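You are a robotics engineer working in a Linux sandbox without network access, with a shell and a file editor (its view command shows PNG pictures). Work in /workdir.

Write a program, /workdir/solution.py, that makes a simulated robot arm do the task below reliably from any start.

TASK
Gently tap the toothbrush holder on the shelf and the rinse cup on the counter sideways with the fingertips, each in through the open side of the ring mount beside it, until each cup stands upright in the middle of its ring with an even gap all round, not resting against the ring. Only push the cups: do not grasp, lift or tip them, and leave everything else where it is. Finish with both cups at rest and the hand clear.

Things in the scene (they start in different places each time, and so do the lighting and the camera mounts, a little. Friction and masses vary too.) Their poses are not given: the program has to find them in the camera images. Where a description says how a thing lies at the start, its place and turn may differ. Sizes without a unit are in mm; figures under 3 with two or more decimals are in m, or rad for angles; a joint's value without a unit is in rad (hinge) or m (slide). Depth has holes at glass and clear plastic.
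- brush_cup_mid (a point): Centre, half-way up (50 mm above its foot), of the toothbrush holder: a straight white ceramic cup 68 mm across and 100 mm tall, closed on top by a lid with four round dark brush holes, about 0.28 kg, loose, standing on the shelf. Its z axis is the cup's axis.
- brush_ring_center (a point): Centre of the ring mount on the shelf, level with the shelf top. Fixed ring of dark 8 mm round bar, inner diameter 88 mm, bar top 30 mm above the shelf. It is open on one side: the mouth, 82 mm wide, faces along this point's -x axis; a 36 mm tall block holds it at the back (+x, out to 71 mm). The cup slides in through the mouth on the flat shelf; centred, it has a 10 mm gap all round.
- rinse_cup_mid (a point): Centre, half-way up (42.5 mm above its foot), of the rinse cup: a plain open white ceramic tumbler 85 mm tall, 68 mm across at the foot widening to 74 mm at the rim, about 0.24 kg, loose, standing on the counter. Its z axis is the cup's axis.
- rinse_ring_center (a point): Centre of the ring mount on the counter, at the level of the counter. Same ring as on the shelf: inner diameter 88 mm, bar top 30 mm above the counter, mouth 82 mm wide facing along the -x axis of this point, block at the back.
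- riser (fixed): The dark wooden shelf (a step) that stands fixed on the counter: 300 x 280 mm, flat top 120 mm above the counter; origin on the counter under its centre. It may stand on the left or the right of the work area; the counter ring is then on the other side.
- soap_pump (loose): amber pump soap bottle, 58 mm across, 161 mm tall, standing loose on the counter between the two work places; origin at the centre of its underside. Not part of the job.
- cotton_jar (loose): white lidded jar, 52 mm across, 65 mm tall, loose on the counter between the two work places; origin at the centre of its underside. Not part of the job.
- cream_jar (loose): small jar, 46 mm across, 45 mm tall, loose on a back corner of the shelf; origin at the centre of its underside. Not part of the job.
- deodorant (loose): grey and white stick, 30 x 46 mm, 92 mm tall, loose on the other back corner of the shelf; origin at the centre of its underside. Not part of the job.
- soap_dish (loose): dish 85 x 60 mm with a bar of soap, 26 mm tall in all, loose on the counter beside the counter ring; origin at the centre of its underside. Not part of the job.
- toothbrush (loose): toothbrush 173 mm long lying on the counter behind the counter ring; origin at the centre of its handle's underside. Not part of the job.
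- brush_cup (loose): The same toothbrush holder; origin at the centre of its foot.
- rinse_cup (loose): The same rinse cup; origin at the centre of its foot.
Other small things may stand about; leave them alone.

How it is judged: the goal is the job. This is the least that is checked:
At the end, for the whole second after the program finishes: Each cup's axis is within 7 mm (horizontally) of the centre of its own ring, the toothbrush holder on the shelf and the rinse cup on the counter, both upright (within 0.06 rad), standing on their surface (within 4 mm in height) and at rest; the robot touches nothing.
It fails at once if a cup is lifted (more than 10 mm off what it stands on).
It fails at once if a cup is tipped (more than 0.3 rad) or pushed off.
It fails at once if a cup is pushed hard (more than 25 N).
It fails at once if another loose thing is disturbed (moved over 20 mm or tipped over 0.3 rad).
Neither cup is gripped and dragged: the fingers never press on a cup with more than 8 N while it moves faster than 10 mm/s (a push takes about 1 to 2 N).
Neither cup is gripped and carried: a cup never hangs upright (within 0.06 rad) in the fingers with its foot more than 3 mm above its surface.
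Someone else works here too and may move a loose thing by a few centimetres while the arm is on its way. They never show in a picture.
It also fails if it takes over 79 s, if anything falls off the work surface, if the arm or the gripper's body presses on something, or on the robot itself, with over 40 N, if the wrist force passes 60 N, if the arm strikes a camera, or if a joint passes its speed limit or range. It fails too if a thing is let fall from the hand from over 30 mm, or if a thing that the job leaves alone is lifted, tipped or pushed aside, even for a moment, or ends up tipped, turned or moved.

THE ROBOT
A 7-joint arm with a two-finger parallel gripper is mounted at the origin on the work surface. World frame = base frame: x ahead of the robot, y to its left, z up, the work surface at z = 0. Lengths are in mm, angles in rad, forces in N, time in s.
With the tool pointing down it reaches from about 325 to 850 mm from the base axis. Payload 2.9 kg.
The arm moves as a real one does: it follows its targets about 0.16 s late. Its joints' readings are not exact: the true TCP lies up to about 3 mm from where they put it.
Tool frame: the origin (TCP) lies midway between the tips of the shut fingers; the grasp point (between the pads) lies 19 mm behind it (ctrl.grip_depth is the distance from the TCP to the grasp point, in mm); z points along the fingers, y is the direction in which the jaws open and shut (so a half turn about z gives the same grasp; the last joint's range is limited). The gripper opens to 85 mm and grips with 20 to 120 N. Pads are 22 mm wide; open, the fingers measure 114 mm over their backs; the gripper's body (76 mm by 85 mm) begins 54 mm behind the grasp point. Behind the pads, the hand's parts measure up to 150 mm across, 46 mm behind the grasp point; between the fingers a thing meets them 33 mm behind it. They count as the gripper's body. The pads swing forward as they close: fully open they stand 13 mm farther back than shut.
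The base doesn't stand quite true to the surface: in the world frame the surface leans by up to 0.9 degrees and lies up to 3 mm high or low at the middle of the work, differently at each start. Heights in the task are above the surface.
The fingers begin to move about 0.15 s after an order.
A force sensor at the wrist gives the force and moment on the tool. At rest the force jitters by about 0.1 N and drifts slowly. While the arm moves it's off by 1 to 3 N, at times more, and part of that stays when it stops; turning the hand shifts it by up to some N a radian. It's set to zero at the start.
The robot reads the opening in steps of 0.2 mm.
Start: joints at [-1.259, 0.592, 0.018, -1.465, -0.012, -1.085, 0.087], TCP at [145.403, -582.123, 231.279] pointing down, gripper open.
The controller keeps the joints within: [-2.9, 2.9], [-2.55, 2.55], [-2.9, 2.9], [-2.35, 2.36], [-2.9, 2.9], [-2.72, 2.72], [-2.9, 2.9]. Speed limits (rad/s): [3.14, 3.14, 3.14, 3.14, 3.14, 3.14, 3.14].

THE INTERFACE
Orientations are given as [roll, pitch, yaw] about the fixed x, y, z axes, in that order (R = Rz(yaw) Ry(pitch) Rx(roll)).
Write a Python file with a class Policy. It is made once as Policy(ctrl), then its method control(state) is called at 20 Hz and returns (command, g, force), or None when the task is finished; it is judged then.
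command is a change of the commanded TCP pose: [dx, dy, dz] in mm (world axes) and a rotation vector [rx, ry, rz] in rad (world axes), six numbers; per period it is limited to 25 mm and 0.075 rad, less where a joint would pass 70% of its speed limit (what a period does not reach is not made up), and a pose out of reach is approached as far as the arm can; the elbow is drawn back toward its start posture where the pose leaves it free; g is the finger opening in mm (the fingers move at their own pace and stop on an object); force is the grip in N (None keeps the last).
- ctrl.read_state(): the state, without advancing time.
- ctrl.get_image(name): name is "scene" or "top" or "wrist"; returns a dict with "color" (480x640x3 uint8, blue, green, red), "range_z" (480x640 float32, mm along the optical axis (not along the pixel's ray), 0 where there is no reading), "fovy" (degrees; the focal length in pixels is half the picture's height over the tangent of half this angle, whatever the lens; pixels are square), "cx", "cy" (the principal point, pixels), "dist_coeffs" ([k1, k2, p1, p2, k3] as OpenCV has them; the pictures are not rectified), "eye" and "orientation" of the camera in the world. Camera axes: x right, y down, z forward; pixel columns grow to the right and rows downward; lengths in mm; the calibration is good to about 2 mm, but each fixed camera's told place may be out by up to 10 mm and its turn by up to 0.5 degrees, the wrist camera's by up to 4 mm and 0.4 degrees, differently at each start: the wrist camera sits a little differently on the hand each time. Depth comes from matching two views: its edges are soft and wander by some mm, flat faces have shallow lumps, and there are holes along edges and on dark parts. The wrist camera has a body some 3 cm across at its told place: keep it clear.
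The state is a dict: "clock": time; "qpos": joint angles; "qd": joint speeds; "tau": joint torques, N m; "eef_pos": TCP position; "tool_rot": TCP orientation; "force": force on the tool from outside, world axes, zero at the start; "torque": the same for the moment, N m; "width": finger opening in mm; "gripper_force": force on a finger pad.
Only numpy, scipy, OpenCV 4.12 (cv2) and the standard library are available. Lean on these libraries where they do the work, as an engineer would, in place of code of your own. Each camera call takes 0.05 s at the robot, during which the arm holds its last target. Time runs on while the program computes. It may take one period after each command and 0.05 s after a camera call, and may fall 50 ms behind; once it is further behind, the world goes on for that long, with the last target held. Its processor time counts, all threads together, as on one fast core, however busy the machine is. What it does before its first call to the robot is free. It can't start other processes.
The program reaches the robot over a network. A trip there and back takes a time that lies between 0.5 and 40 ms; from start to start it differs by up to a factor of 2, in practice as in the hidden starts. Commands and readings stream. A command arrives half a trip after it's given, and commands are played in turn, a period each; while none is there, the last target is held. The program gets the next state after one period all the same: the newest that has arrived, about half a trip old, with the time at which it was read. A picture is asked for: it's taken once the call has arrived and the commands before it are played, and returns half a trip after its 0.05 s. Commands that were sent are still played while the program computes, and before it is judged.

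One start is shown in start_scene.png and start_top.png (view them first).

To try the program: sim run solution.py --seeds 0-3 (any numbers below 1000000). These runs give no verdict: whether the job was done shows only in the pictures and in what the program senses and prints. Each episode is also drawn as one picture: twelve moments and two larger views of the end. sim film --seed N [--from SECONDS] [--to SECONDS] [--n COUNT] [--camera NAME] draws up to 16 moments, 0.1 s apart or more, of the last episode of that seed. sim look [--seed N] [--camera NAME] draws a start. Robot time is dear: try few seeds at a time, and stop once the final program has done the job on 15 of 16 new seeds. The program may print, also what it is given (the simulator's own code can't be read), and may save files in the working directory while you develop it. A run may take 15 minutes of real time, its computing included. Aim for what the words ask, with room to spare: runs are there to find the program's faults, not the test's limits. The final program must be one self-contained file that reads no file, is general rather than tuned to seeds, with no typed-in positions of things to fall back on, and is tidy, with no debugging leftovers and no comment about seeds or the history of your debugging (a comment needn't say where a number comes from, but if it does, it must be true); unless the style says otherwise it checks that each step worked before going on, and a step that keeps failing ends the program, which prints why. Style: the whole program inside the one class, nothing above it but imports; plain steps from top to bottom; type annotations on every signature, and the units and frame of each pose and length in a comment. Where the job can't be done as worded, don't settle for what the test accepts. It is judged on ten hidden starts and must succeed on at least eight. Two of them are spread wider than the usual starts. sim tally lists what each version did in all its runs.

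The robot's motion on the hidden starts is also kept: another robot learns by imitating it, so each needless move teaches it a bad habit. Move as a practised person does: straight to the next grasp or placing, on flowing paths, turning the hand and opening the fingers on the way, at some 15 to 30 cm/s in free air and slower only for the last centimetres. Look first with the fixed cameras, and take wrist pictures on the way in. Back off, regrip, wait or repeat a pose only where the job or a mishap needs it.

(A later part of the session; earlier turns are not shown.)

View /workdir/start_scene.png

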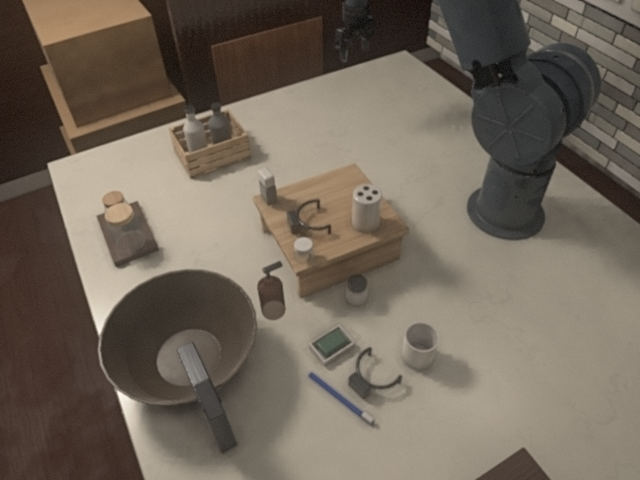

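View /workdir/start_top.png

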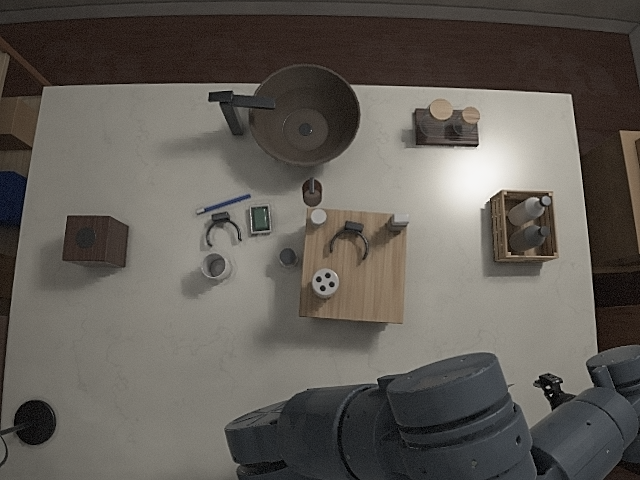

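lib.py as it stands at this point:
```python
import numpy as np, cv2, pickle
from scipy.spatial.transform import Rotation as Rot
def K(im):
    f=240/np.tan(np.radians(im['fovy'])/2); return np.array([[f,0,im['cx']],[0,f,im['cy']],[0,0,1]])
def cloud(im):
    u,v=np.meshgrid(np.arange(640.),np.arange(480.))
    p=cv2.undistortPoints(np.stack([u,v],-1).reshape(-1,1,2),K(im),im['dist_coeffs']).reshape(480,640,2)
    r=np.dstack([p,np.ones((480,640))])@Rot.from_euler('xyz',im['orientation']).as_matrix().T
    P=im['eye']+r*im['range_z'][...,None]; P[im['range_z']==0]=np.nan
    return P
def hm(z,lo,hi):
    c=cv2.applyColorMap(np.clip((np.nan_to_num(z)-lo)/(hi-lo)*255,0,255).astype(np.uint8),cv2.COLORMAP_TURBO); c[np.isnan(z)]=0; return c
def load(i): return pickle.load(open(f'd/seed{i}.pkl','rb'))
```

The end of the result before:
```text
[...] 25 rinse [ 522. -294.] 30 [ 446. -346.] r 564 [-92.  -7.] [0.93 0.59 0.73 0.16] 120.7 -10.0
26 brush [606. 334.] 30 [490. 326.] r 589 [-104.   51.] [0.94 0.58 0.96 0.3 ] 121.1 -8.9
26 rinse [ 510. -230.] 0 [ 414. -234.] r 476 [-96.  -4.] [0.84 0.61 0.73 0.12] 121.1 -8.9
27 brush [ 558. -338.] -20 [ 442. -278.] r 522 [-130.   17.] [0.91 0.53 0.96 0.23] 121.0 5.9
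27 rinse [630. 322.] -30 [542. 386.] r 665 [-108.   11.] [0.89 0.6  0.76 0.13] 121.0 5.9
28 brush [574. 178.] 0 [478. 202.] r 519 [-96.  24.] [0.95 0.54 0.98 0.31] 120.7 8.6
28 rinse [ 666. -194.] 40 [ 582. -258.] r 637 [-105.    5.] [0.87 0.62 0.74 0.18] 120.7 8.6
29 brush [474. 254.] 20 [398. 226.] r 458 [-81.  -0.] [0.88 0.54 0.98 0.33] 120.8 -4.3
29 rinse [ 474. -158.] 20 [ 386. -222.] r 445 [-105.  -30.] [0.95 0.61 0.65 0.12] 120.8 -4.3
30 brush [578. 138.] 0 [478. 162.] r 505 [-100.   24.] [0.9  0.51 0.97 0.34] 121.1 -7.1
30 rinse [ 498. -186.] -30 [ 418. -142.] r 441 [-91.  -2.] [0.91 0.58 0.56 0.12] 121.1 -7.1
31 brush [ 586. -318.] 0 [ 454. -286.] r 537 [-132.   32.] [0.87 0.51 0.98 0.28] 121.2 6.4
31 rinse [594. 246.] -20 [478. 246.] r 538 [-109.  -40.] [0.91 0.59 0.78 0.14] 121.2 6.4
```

```bash
cd /workdir; sim run mv.py --seeds 0; python3 -c "import matplotlib; print('mpl')"; cat > an.py <<'E'
from lib import *
np.set_printoptions(precision=2,suppress=True,linewidth=200)
log,ims=pickle.load(open('d/mv.pkl','rb'))
for q,R,st in log[::5]:
    print('%.2f'%st['clock'],q.round(1),(st['eef_pos']-q).round(1),np.degrees((Rot.from_euler('xyz',st['tool_rot'])*Rot.from_matrix(R).inv()).as_rotvec()).round(1),st['qpos'],st['force'].round(1),st['width'])
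T=[]
for im,st in ims:
    R=Rot.from_euler('xyz',st['tool_rot']); print(st['clock'],R.inv().apply(im['eye']-st['eef_pos']),(R.inv()*Rot.from_euler('xyz',im['orientation'])).as_euler('xyz',True))
    T.append(np.hstack([im['color'],hm(cloud(im)[...,2],-20,240)]))
cv2.imwrite('w.png',np.vstack([np.hstack([T[a],T[b]]) for a,b in((1,3),(4,5),(8,9),(11,12))]))
E
python3 an.py; ls pics
```

View /workdir/w.png

```text
seed 0: ran (26.39 s)
  peaks (forces smoothed over 0.04 s; joint_speed as a share of its limit): {'wrist_N': 1.76, 'joint_speed': 0.64}
seed 0 drawn, picture: /workdir/pics/film_33_0.png
1 run
0.00 [ 147.  -581.3  230.9] [-0.3 -0.5  0. ] [ 0.   0.  -0.1] [-1.26  0.59  0.02 -1.47 -0.01 -1.08  0.09] [0. 0. 0.] 85.36
0.24 [ 158.3 -565.8  229.7] [-11.6 -16.3   3. ] [ 0.5  0.8 -2.7] [-1.26  0.59  0.02 -1.47 -0.01 -1.08  0.08] [-0.3  0.1 -0.1] 75.46
0.49 [ 183.  -532.   227.1] [-24.  -31.4   3.8] [ 1.1  1.7 -5.6] [-1.24  0.55  0.02 -1.54  0.   -1.03  0.04] [-0.   0.1  0.1] 40.480000000000004
0.74 [ 217.6 -484.7  223.4] [-34.9 -44.4   6.3] [ 1.4  2.4 -8. ] [-1.19  0.48  0.02 -1.65  0.03 -0.94 -0.04] [-1.9 -0.7 -0.1] 40.04
0.99 [ 258.4 -428.7  219.1] [-39.4 -52.4   7.6] [ 1.7  2.7 -9.4] [-1.13  0.4   0.04 -1.8   0.07 -0.84 -0.15] [-0.4  0.2 -0.4] 40.04
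1.24 [ 302.1 -368.8  214.5] [-41.  -56.2   8.5] [  1.8   2.8 -10. ] [-1.05  0.32  0.06 -1.94  0.13 -0.72 -0.27] [-1.   0.5 -0.2] 40.04
1.49 [ 345.1 -309.9  210. ] [-39.6 -55.7   8.9] [ 1.7  2.6 -9.9] [-0.97  0.25  0.1  -2.06  0.19 -0.61 -0.41] [-0.1  0.5  0.1] 40.04
1.74 [ 383.9 -256.9  205.9] [-35.3 -50.8   8.8] [ 1.5  2.2 -8.9] [-0.87  0.2   0.14 -2.16  0.27 -0.51 -0.54] [-0.2  0.3 -0. ] 40.04
2.06 [ 414.9 -214.4  202.6] [-27.3 -40.7   8. ] [ 1.   1.6 -7. ] [-0.78  0.18  0.18 -2.22  0.34 -0.42 -0.66] [-0.5 -0.4  0. ] 40.04
2.38 [ 434.7 -187.3  200.6] [-16.7 -25.8   6.8] [ 0.5  0.8 -4.4] [-0.71  0.18  0.21 -2.25  0.41 -0.36 -0.76] [-1.  -0.3 -0.2] 40.04
2.70 [ 440. -180.  200.] [-4.1 -6.8  4.1] [-0.1 -0.1 -1.1] [-0.65  0.18  0.22 -2.25  0.45 -0.32 -0.83] [-0.5  0.  -0.6] 40.04
2.95 [ 440. -180.  200.] [-4.6  2.3 -2.1] [0.1 0.3 0. ] [-0.62  0.2   0.2  -2.25  0.47 -0.32 -0.85] [-0.4 -0.2 -0.2] 40.04
3.20 [ 440. -180.  200.] [-1.  -1.3  0.3] [-0.3 -0.2 -0.2] [-0.59  0.21  0.17 -2.24  0.49 -0.32 -0.87] [-0.7 -0.4 -0.2] 40.04
3.45 [ 440. -180.  200.] [-0.9 -1.1  0.4] [-0.2 -0.1 -0.1] [-0.57  0.21  0.14 -2.23  0.5  -0.33 -0.89] [-0.7 -0.2 -0.3] 40.04
3.70 [ 439.9 -180.   199.4] [-1.  -0.6  1. ] [-0.1 -0.1 -0.1] [-0.55  0.22  0.12 -2.22  0.51 -0.33 -0.9 ] [-0.7 -0.2 -0.3] 40.04
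4.02 [ 435.7 -180.   182.7] [ 2.6  0.7 15.6] [ 0.  -0.   0.1] [-0.54  0.23  0.1  -2.21  0.53 -0.34 -0.92] [-1.1 -0.3  0.2] 40.04
4.27 [ 428.5 -180.   154. ] [ 8.9  0.5 28.2] [-0.  -0.3  0.3] [-0.57  0.26  0.11 -2.22  0.61 -0.3  -1.02] [-0.2 -0.6  0.2] 40.04
4.58 [ 422.1 -180.   128.3] [ 8.8  0.7 24.3] [ 0.  -0.3  0.3] [-0.65  0.31  0.18 -2.26  0.75 -0.23 -1.2 ] [-0.3 -0.3 -0.1] 40.04
4.83 [ 420. -180.  120.] [5.  0.8 8.5] [ 0.2 -0.3  0.2] [-0.74  0.35  0.26 -2.29  0.89 -0.17 -1.37] [-0.6 -0.3 -0.7] 40.04
5.08 [ 420. -180.  120.] [1.9 0.  1.4] [ 0.1 -0.2  0.1] [-0.77  0.37  0.28 -2.3   0.94 -0.15 -1.44] [-0.7 -0.5 -0.3] 40.04
5.33 [ 420. -180.  120.] [1.2 1.1 1. ] [-0.  -0.2  0.2] [-0.77  0.37  0.28 -2.3   0.96 -0.15 -1.46] [-0.2  0.1 -0.3] 40.04
5.58 [ 420. -180.  120.] [-3.4 -2.6 -0. ] [-0.2  0.1 -0.4] [-0.77  0.37  0.27 -2.3   0.96 -0.15 -1.47] [-0.7 -0.2 -0.3] 40.04
5.83 [ 419.8 -180.   119.6] [-4.2 -1.  -0.5] [-0.2  0.2 -0.3] [-0.76  0.37  0.25 -2.3   0.97 -0.16 -1.48] [-0.6 -0.3 -0.4] 40.04
6.15 [ 415.3 -180.   107.5] [ 3.1  0.9 11.6] [-0.2 -0.   0.2] [-0.76  0.38  0.25 -2.3   1.   -0.16 -1.51] [-0.4  0.7 -0.1] 40.04
6.40 [ 406.9 -180.    85. ] [12.7  1.2 23. ] [-0.1 -0.6  0.6] [-0.84  0.4   0.31 -2.31  1.15 -0.14 -1.71] [-0.6 -0.4 -0.3] 40.04
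6.72 [ 397.8 -180.    60.7] [12.  -0.4 23.2] [-0.3 -0.3  0.5] [-0.96  0.48  0.33 -2.32  1.55 -0.13 -2.23] [ 1.7 -0.8  0.9] 40.04
6.97 [ 391.3 -180.    43.4] [ 4.4  0.2 18.3] [ 0.2  0.1 -0.3] [-0.84  0.58  0.07 -2.29  1.77 -0.28 -2.51] [-0.6 -0.4 -0.3] 40.04
7.22 [ 390. -180.   40.] [-0.2  0.8  4.9] [ 0.2  0.3 -0.2] [-0.73  0.67 -0.1  -2.26  1.85 -0.4  -2.61] [-0.8  0.  -0.6] 40.04
7.47 [ 390. -180.   40.] [ 0.7 -0.4  3.3] [ 0.   0.  -0.4] [-0.67  0.7  -0.18 -2.25  1.85 -0.45 -2.59] [-0.6 -0.2 -0.3] 40.04
7.72 [ 390. -180.   40.] [ 0.5 -0.2  4.5] [-0.1 -0.1 -0.2] [-0.62  0.71 -0.23 -2.23  1.84 -0.48 -2.56] [-0.3 -0.  -0.3] 40.04
7.97 [ 390. -180.   40.] [0.  0.2 4.3] [-0.  -0.  -0.1] [-0.59  0.72 -0.27 -2.22  1.83 -0.5  -2.54] [-0.5 -0.2 -0.3] 40.04
8.29 [ 390.4 -180.    40. ] [-0.4  0.3  4.2] [-0.  -0.  -0.1] [-0.56  0.74 -0.31 -2.21  1.82 -0.52 -2.52] [-0.4 -0.1 -0.2] 40.04
8.54 [ 394.1 -180.    40. ] [-3.5  0.1  4.4] [-0.  -0.  -0.1] [-0.55  0.74 -0.32 -2.21  1.82 -0.53 -2.51] [-0.5 -0.2 -0.2] 40.04
8.79 [ 400.6 -180.    40. ] [-5.6  0.3  4.3] [ 0.  -0.  -0.1] [-0.53  0.75 -0.33 -2.2   1.81 -0.53 -2.48] [-0.4 -0.2 -0.3] 40.04
9.04 [ 408. -180.   40.] [-5.2  1.4  4.9] [ 0.2 -0.2  0. ] [-0.5   0.75 -0.34 -2.18  1.8  -0.53 -2.45] [-0.8 -0.4 -0.1] 40.04
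9.29 [ 414.7 -180.    40. ] [-4.7  1.4  4.9] [ 0.2 -0.2  0. ] [-0.48  0.75 -0.34 -2.16  1.79 -0.53 -2.41] [-0.5 -0.4 -0.4] 40.04
9.54 [ 419.2 -180.    40. ] [-3.5  0.7  4.5] [ 0.  -0.1 -0. ] [-0.47  0.75 -0.34 -2.15  1.78 -0.52 -2.38] [-0.5 -0.3 -0.6] 40.04
9.79 [ 420. -180.   40.] [-0.7  0.4  4.4] [ 0. -0. -0.] [-0.46  0.76 -0.34 -2.14  1.77 -0.51 -2.36] [-0.6 -0.2 -0.2] 40.04
10.04 [ 420. -180.   40.] [-1.  -0.6  3.9] [-0.1  0.1 -0.1] [-0.45  0.76 -0.35 -2.14  1.77 -0.51 -2.36] [-0.8 -0.2 -0.3] 40.04
10.29 [ 420. -180.   40.] [-1.8 -1.6  3.5] [-0.3  0.3 -0.2] [-0.44  0.76 -0.35 -2.13  1.77 -0.51 -2.35] [-0.5 -0.4 -0.1] 40.04
10.54 [ 420. -180.   40.] [-0.8 -0.5  4. ] [-0.1  0.1 -0.1] [-0.44  0.76 -0.36 -2.13  1.77 -0.52 -2.35] [-0.5 -0.2 -0.2] 40.04
10.86 [ 419.4 -180.    43.4] [0.2 0.  0.9] [-0.   0.  -0.1] [-0.44  0.76 -0.36 -2.13  1.77 -0.53 -2.35] [-0.5 -0.2 -0.1] 40.04
11.11 [ 414.4 -180.    73.8] [  1.6   4.2 -27.9] [ 0.7  0.5 -0. ] [-0.43  0.76 -0.36 -2.13  1.73 -0.53 -2.31] [-1.  -0.6 -1.8] 40.04
11.36 [ 407.  -180.   117.8] [  3.9   6.2 -38.4] [1.  0.4 0.1] [-0.39  0.67 -0.38 -2.13  1.56 -0.51 -2.11] [-1.1 -0.4 -0.5] 40.04
11.61 [ 401.2 -180.   152.7] [  2.3   2.5 -29.4] [ 0.4  0.4 -0. ] [-0.3   0.56 -0.44 -2.12  1.34 -0.51 -1.85] [-1.  -0.5 -0.1] 40.04
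11.86 [ 400. -180.  160.] [-1.4  1.1 -4.8] [ 0.1  0.4 -0. ] [-0.22  0.5  -0.5  -2.1   1.2  -0.52 -1.67] [-1.  -0.5  0.5] 40.04
12.11 [ 400. -180.  160.] [-1.7  2.1  3. ] [0.2 0.2 0.1] [-0.21  0.48 -0.5  -2.1   1.16 -0.52 -1.63] [-0.5 -0.2 -0.1] 40.04
12.36 [ 400. -180.  160.] [3.1 0.1 5.6] [-0.  -0.2  0.2] [-0.23  0.46 -0.47 -2.1   1.14 -0.51 -1.61] [-0.3 -0.  -0.4] 40.04
12.61 [ 400. -180.  160.] [0.7 0.  4.8] [-0.  -0.1 -0. ] [-0.24  0.45 -0.45 -2.11  1.12 -0.49 -1.6 ] [-0.5 -0.1 -0.2] 40.04
12.93 [ 400.4 -180.   160. ] [-0.4  0.1  4.4] [-0.  -0.  -0.2] [-0.26  0.44 -0.42 -2.12  1.11 -0.48 -1.59] [-0.5 -0.2 -0.2] 40.04
13.18 [ 404.5 -180.   160. ] [-3.9  0.2  4.3] [-0.   0.  -0.9] [-0.27  0.43 -0.41 -2.12  1.1  -0.48 -1.58] [-0.5 -0.2 -0.1] 40.04
13.43 [ 412.5 -180.   160. ] [-10.9   2.    2.3] [ 0.1  0.3 -1.8] [-0.28  0.43 -0.39 -2.12  1.08 -0.48 -1.57] [-0.7  0.1 -0.1] 40.04
13.68 [ 423.4 -180.   160. ] [-10.1  -2.6   5.1] [-0.5 -0.1 -2.6] [-0.3   0.43 -0.36 -2.1   1.05 -0.48 -1.57] [-0.4 -0.5 -0. ] 40.04
13.93 [ 436.6 -180.   160. ] [-10.3  -1.    7.4] [-0.2 -0.4 -2.8] [-0.32  0.43 -0.33 -2.07  1.01 -0.5  -1.57] [-0.8 -0.8  0.1] 40.04
14.18 [ 451. -180.  160.] [-12.5  -0.    4.6] [-0.1 -0.  -3.1] [-0.35  0.45 -0.29 -2.04  0.97 -0.52 -1.57] [-0.9  0.  -0.1] 40.04
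14.43 [ 466. -180.  160.] [-13.    0.1   4.2] [ 0.   0.  -3.2] [-0.37  0.46 -0.25 -2.01  0.92 -0.54 -1.57] [-0.9 -0.3 -0.4] 40.04
14.68 [ 480.6 -180.   160. ] [-12.8   0.2   4.1] [ 0.   0.  -3.1] [-0.4   0.48 -0.21 -1.97  0.88 -0.57 -1.57] [-0.7 -0.3 -0.3] 40.04
14.93 [ 494.1 -180.   160. ] [-11.8   0.2   4.1] [ 0.   0.  -2.9] [-0.42  0.49 -0.17 -1.94  0.84 -0.59 -1.58] [-0.6 -0.8 -0.6] 40.04
15.18 [ 505.5 -180.   160. ] [-10.    0.2   4.1] [ 0.   0.  -2.4] [-0.43  0.5  -0.14 -1.9   0.8  -0.62 -1.58] [-0.7 -0.2 -0.1] 40.04
15.43 [ 514.2 -180.   160. ] [-7.6  0.2  4.1] [ 0.   0.  -1.8] [-0.45  0.51 -0.11 -1.87  0.76 -0.64 -1.58] [-0.2 -0.4 -0.1] 40.04
15.68 [ 519.1 -180.   160. ] [-4.4  0.2  4.2] [-0. -0. -1.] [-0.46  0.52 -0.08 -1.85  0.73 -0.65 -1.58] [-0.1 -0.5 -0.3] 40.04
15.93 [ 520. -180.  160.] [-0.9  0.2  4.2] [-0.  -0.  -0.2] [-0.48  0.52 -0.07 -1.84  0.72 -0.66 -1.58] [-0.5 -0.3 -0.5] 40.04
16.18 [ 520. -180.  160.] [-0.   0.6  3.4] [0.1 0.1 0. ] [-0.48  0.52 -0.05 -1.84  0.71 -0.66 -1.57] [-0.7 -0.4 -0.2] 40.04
16.43 [ 520. -180.  160.] [0.8 1.1 2.8] [0.3 0.2 0.1] [-0.49  0.52 -0.04 -1.84  0.7  -0.66 -1.56] [-0.9 -0.5 -0.2] 40.04
16.68 [ 520. -180.  160.] [-0.1  0.6  3.7] [ 0.1  0.1 -0. ] [-0.5   0.52 -0.03 -1.85  0.69 -0.65 -1.56] [-0.7 -0.3 -0.1] 40.04
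16.99 [ 519.9 -179.9  160. ] [0.  0.2 4.3] [ 0.  -0.   0.1] [-0.51  0.51 -0.02 -1.86  0.68 -0.64 -1.55] [-0.6 -0.6 -0.3] 40.04
17.24 [ 518.5 -178.9  160. ] [ 1.  -0.9  4.2] [0.  0.  1.6] [-0.51  0.51 -0.01 -1.86  0.68 -0.64 -1.54] [-0.4 -0.4 -0.2] 40.04
17.49 [ 515.8 -176.9  160. ] [ 0.9 -4.8  3.9] [-0.2  0.1  3.2] [-0.51  0.5  -0.01 -1.88  0.68 -0.61 -1.51] [-0.9 -1.2 -0.7] 40.04
17.74 [ 512.2 -174.1  160. ] [ 3.2 -2.4  4.3] [-0.  -0.   4.5] [-0.48  0.49 -0.03 -1.91  0.71 -0.57 -1.45] [-1.  -0.6 -0.2] 40.04
17.99 [ 507.8 -170.9  160. ] [ 4.  -2.3  4.5] [-0.  -0.   5.4] [-0.43  0.47 -0.05 -1.94  0.73 -0.51 -1.37] [-0.7 -0.1 -0.3] 40.04
18.24 [ 503.  -167.2  160. ] [ 4.4 -2.6  4.7] [-0. -0.  6.] [-0.38  0.46 -0.09 -1.98  0.75 -0.44 -1.27] [-1.1 -0.9 -0.6] 40.04
18.49 [ 498.  -163.5  160. ] [ 4.7 -2.6  4.9] [ 0.  -0.   6.2] [-0.29  0.45 -0.13 -2.01  0.76 -0.37 -1.13] [-0.6 -0.3 -0.3] 40.04
18.74 [ 493.1 -159.8  160. ] [ 5.7 -2.2  7.5] [ 0.1 -0.4  5.9] [-0.19  0.45 -0.2  -2.03  0.76 -0.31 -0.97] [-0.6 -0.4  0.1] 40.04
18.99 [ 488.6 -156.5  160. ] [ 7.3 -1.  11.2] [ 0.3 -1.   5.1] [-0.06  0.46 -0.28 -2.04  0.75 -0.26 -0.79] [-0.5 -0.6 -0.4] 40.04
19.24 [ 484.8 -153.6  160. ] [5.6 0.3 9.8] [ 0.4 -0.8  4.3] [ 0.07  0.5  -0.38 -2.04  0.74 -0.23 -0.61] [-1. -0. -0.] 40.04
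19.49 [ 481.9 -151.5  160. ] [1.3 1.8 7.3] [ 0.6 -0.5  3.1] [ 0.17  0.53 -0.46 -2.04  0.73 -0.21 -0.46] [-0.2 -0.2 -0.3] 40.04
19.74 [ 480.3 -150.2  160. ] [-2.8  3.   5.4] [ 0.7 -0.3  1.6] [ 0.25  0.57 -0.51 -2.04  0.71 -0.21 -0.34] [-0.7 -0.1 -0.2] 40.04
19.99 [ 480. -150.  160.] [-3.5  3.5  5.4] [ 0.6 -0.2  0. ] [ 0.29  0.58 -0.54 -2.04  0.69 -0.2  -0.26] [-0.7  0.1 -0.2] 40.04
20.24 [ 480. -150.  160.] [-0.5 -1.5  6.7] [-0.1 -0.2 -0.3] [ 0.29  0.59 -0.54 -2.04  0.65 -0.19 -0.22] [-0.6 -0.4 -0. ] 40.04
20.49 [ 480. -150.  160.] [4.4 1.7 5.4] [-0.2 -0.2  0.2] [ 0.29  0.59 -0.52 -2.04  0.62 -0.18 -0.18] [ 0.4  0.1 -0. ] 40.04
20.74 [ 480. -150.  160.] [-0.5  0.2  1.9] [-0.1  0.3 -0. ] [ 0.28  0.59 -0.51 -2.05  0.58 -0.18 -0.15] [-0.7 -0.  -0.6] 40.04
21.06 [ 479.4 -148.1  161.8] [ 0.6 -1.8  2.5] [-0.  -0.  -0.4] [ 0.27  0.57 -0.49 -2.06  0.55 -0.17 -0.12] [-0.4 -0.1 -0.2] 40.04
21.31 [ 473.1 -129.3  179.3] [  5.  -19.8 -11.8] [-0.1 -0.  -3.5] [ 0.27  0.56 -0.49 -2.07  0.53 -0.17 -0.11] [-1.1 -1.4 -0.9] 40.04
21.56 [462.4 -97.2 209.3] [ 11.3 -28.2 -20.9] [-0.1 -0.3 -5.4] [ 0.35  0.5  -0.52 -2.09  0.48 -0.19 -0.1 ] [-1.1 -0.  -0.9] 40.04
21.81 [450.  -60.1 243.9] [ 13.2 -31.9 -24. ] [ 0.  -0.5 -6.2] [ 0.47  0.42 -0.58 -2.1   0.41 -0.25 -0.08] [-0.1  0.1 -0.5] 40.04
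22.06 [438.8 -26.3 275.4] [ 10.6 -28.7 -21.9] [ 0.1 -0.4 -5.7] [ 0.65  0.34 -0.67 -2.1   0.32 -0.33 -0.04] [-0.4 -0.3  0.1] 40.04
22.31 [431.4  -4.2 296.1] [  1.6 -19.5 -16. ] [ 0.2  0.1 -3.8] [ 0.83  0.27 -0.76 -2.1   0.24 -0.41  0.01] [-0.4  0.3  0. ] 40.04
22.56 [429.6   2.4 299.7] [-2.7 -6.4 -1.2] [ 0.4 -0.  -0.6] [ 0.95  0.22 -0.81 -2.09  0.18 -0.46  0.06] [-0.7 -0.1  0.1] 40.04
22.81 [425.9  26.2 297.2] [  1.9 -21.1   7.3] [ 0.6 -0.2  0.9] [ 1.    0.22 -0.82 -2.08  0.15 -0.47  0.12] [-0.8 -0.7 -0.1] 40.04
23.06 [419.4  66.9 293. ] [  3.6 -35.2   9.7] [0.7 0.2 1.8] [ 1.15  0.26 -0.88 -2.08  0.13 -0.47  0.26] [-1.  -0.8  0.5] 40.04
23.31 [412.  113.9 288. ] [  2.8 -43.6   7.9] [0.1 0.5 2.5] [ 1.33  0.35 -0.95 -2.08  0.14 -0.46  0.43] [-1.7 -0.5 -0.8] 40.04
23.56 [405.3 156.7 283.5] [  6.  -37.7   9. ] [ 0.1 -0.   2.5] [ 1.46  0.45 -0.97 -2.05  0.17 -0.48  0.59] [ 0.1 -0.  -0.3] 40.04
23.81 [400.8 184.7 280.6] [  4.4 -25.3   8.1] [ 0.  -0.1  1.7] [ 1.54  0.53 -0.98 -2.01  0.19 -0.51  0.72] [ 0.1  0.4 -0.4] 40.04
24.06 [400. 190. 280.] [ 1.8 -7.3  7. ] [ 0.2 -0.2  0. ] [ 1.58  0.57 -0.97 -1.98  0.19 -0.54  0.81] [-0.7  0.4 -0.7] 40.04
24.31 [400. 190. 280.] [ 0.5 -0.3  4.8] [-0.  -0.1 -0.1] [ 1.58  0.57 -0.95 -1.98  0.17 -0.55  0.84] [-0.4 -0.3 -0.2] 40.04
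24.56 [400. 190. 280.] [1.1 3.6 5.1] [-0.2 -0.2  0.2] [ 1.58  0.57 -0.94 -1.98  0.14 -0.55  0.87] [-0.6 -0.   0. ] 40.04
24.81 [400. 190. 280.] [-1.2  1.7  4.5] [-0.1  0.1  0.1] [ 1.58  0.55 -0.93 -1.99  0.11 -0.55  0.89] [-0.9 -0.1 -0.2] 40.04
1.8083 [  79.17   -2.12 -144.84] [-18.81   0.47  92.  ]
2.125 [  77.96   -5.79 -145.11] [-18.66   0.39  91.56]
2.45 [  77.45   -8.69 -144.54] [-18.61   0.27  91.22]
3.7667 [  80.08  -16.78 -143.16] [-18.21  -0.    89.99]
4.3333 [  83.79  -16.53 -147.74] [-18.19   0.04  89.99]
5.9 [  79.28  -16.65 -143.1 ] [-18.28   0.05  90.03]
6.5667 [  83.41  -17.27 -146.13] [-18.21  -0.04  89.86]
8.2417 [  80.08  -16.79 -143.15] [-18.21  -0.01  89.99]
10.8083 [  80.05  -16.78 -143.15] [-18.22  -0.    89.99]
12.875 [  80.14  -16.79 -143.17] [-18.21  -0.01  89.99]
16.9417 [  80.13  -16.79 -143.19] [-18.21  -0.02  89.98]
21.0083 [  80.03  -16.82 -142.97] [-18.23   0.01  89.98]
25.0833 [  80.07  -17.12 -143.29] [-18.19  -0.05  89.97]
film_33_0.png
Traceback (most recent call last):
  File "<string>", line 1, in <module>
    import matplotlib; print('mpl')
    ^^^^^^^^^^^^^^^^^
ModuleNotFoundError: No module named 'matplotlib'
```

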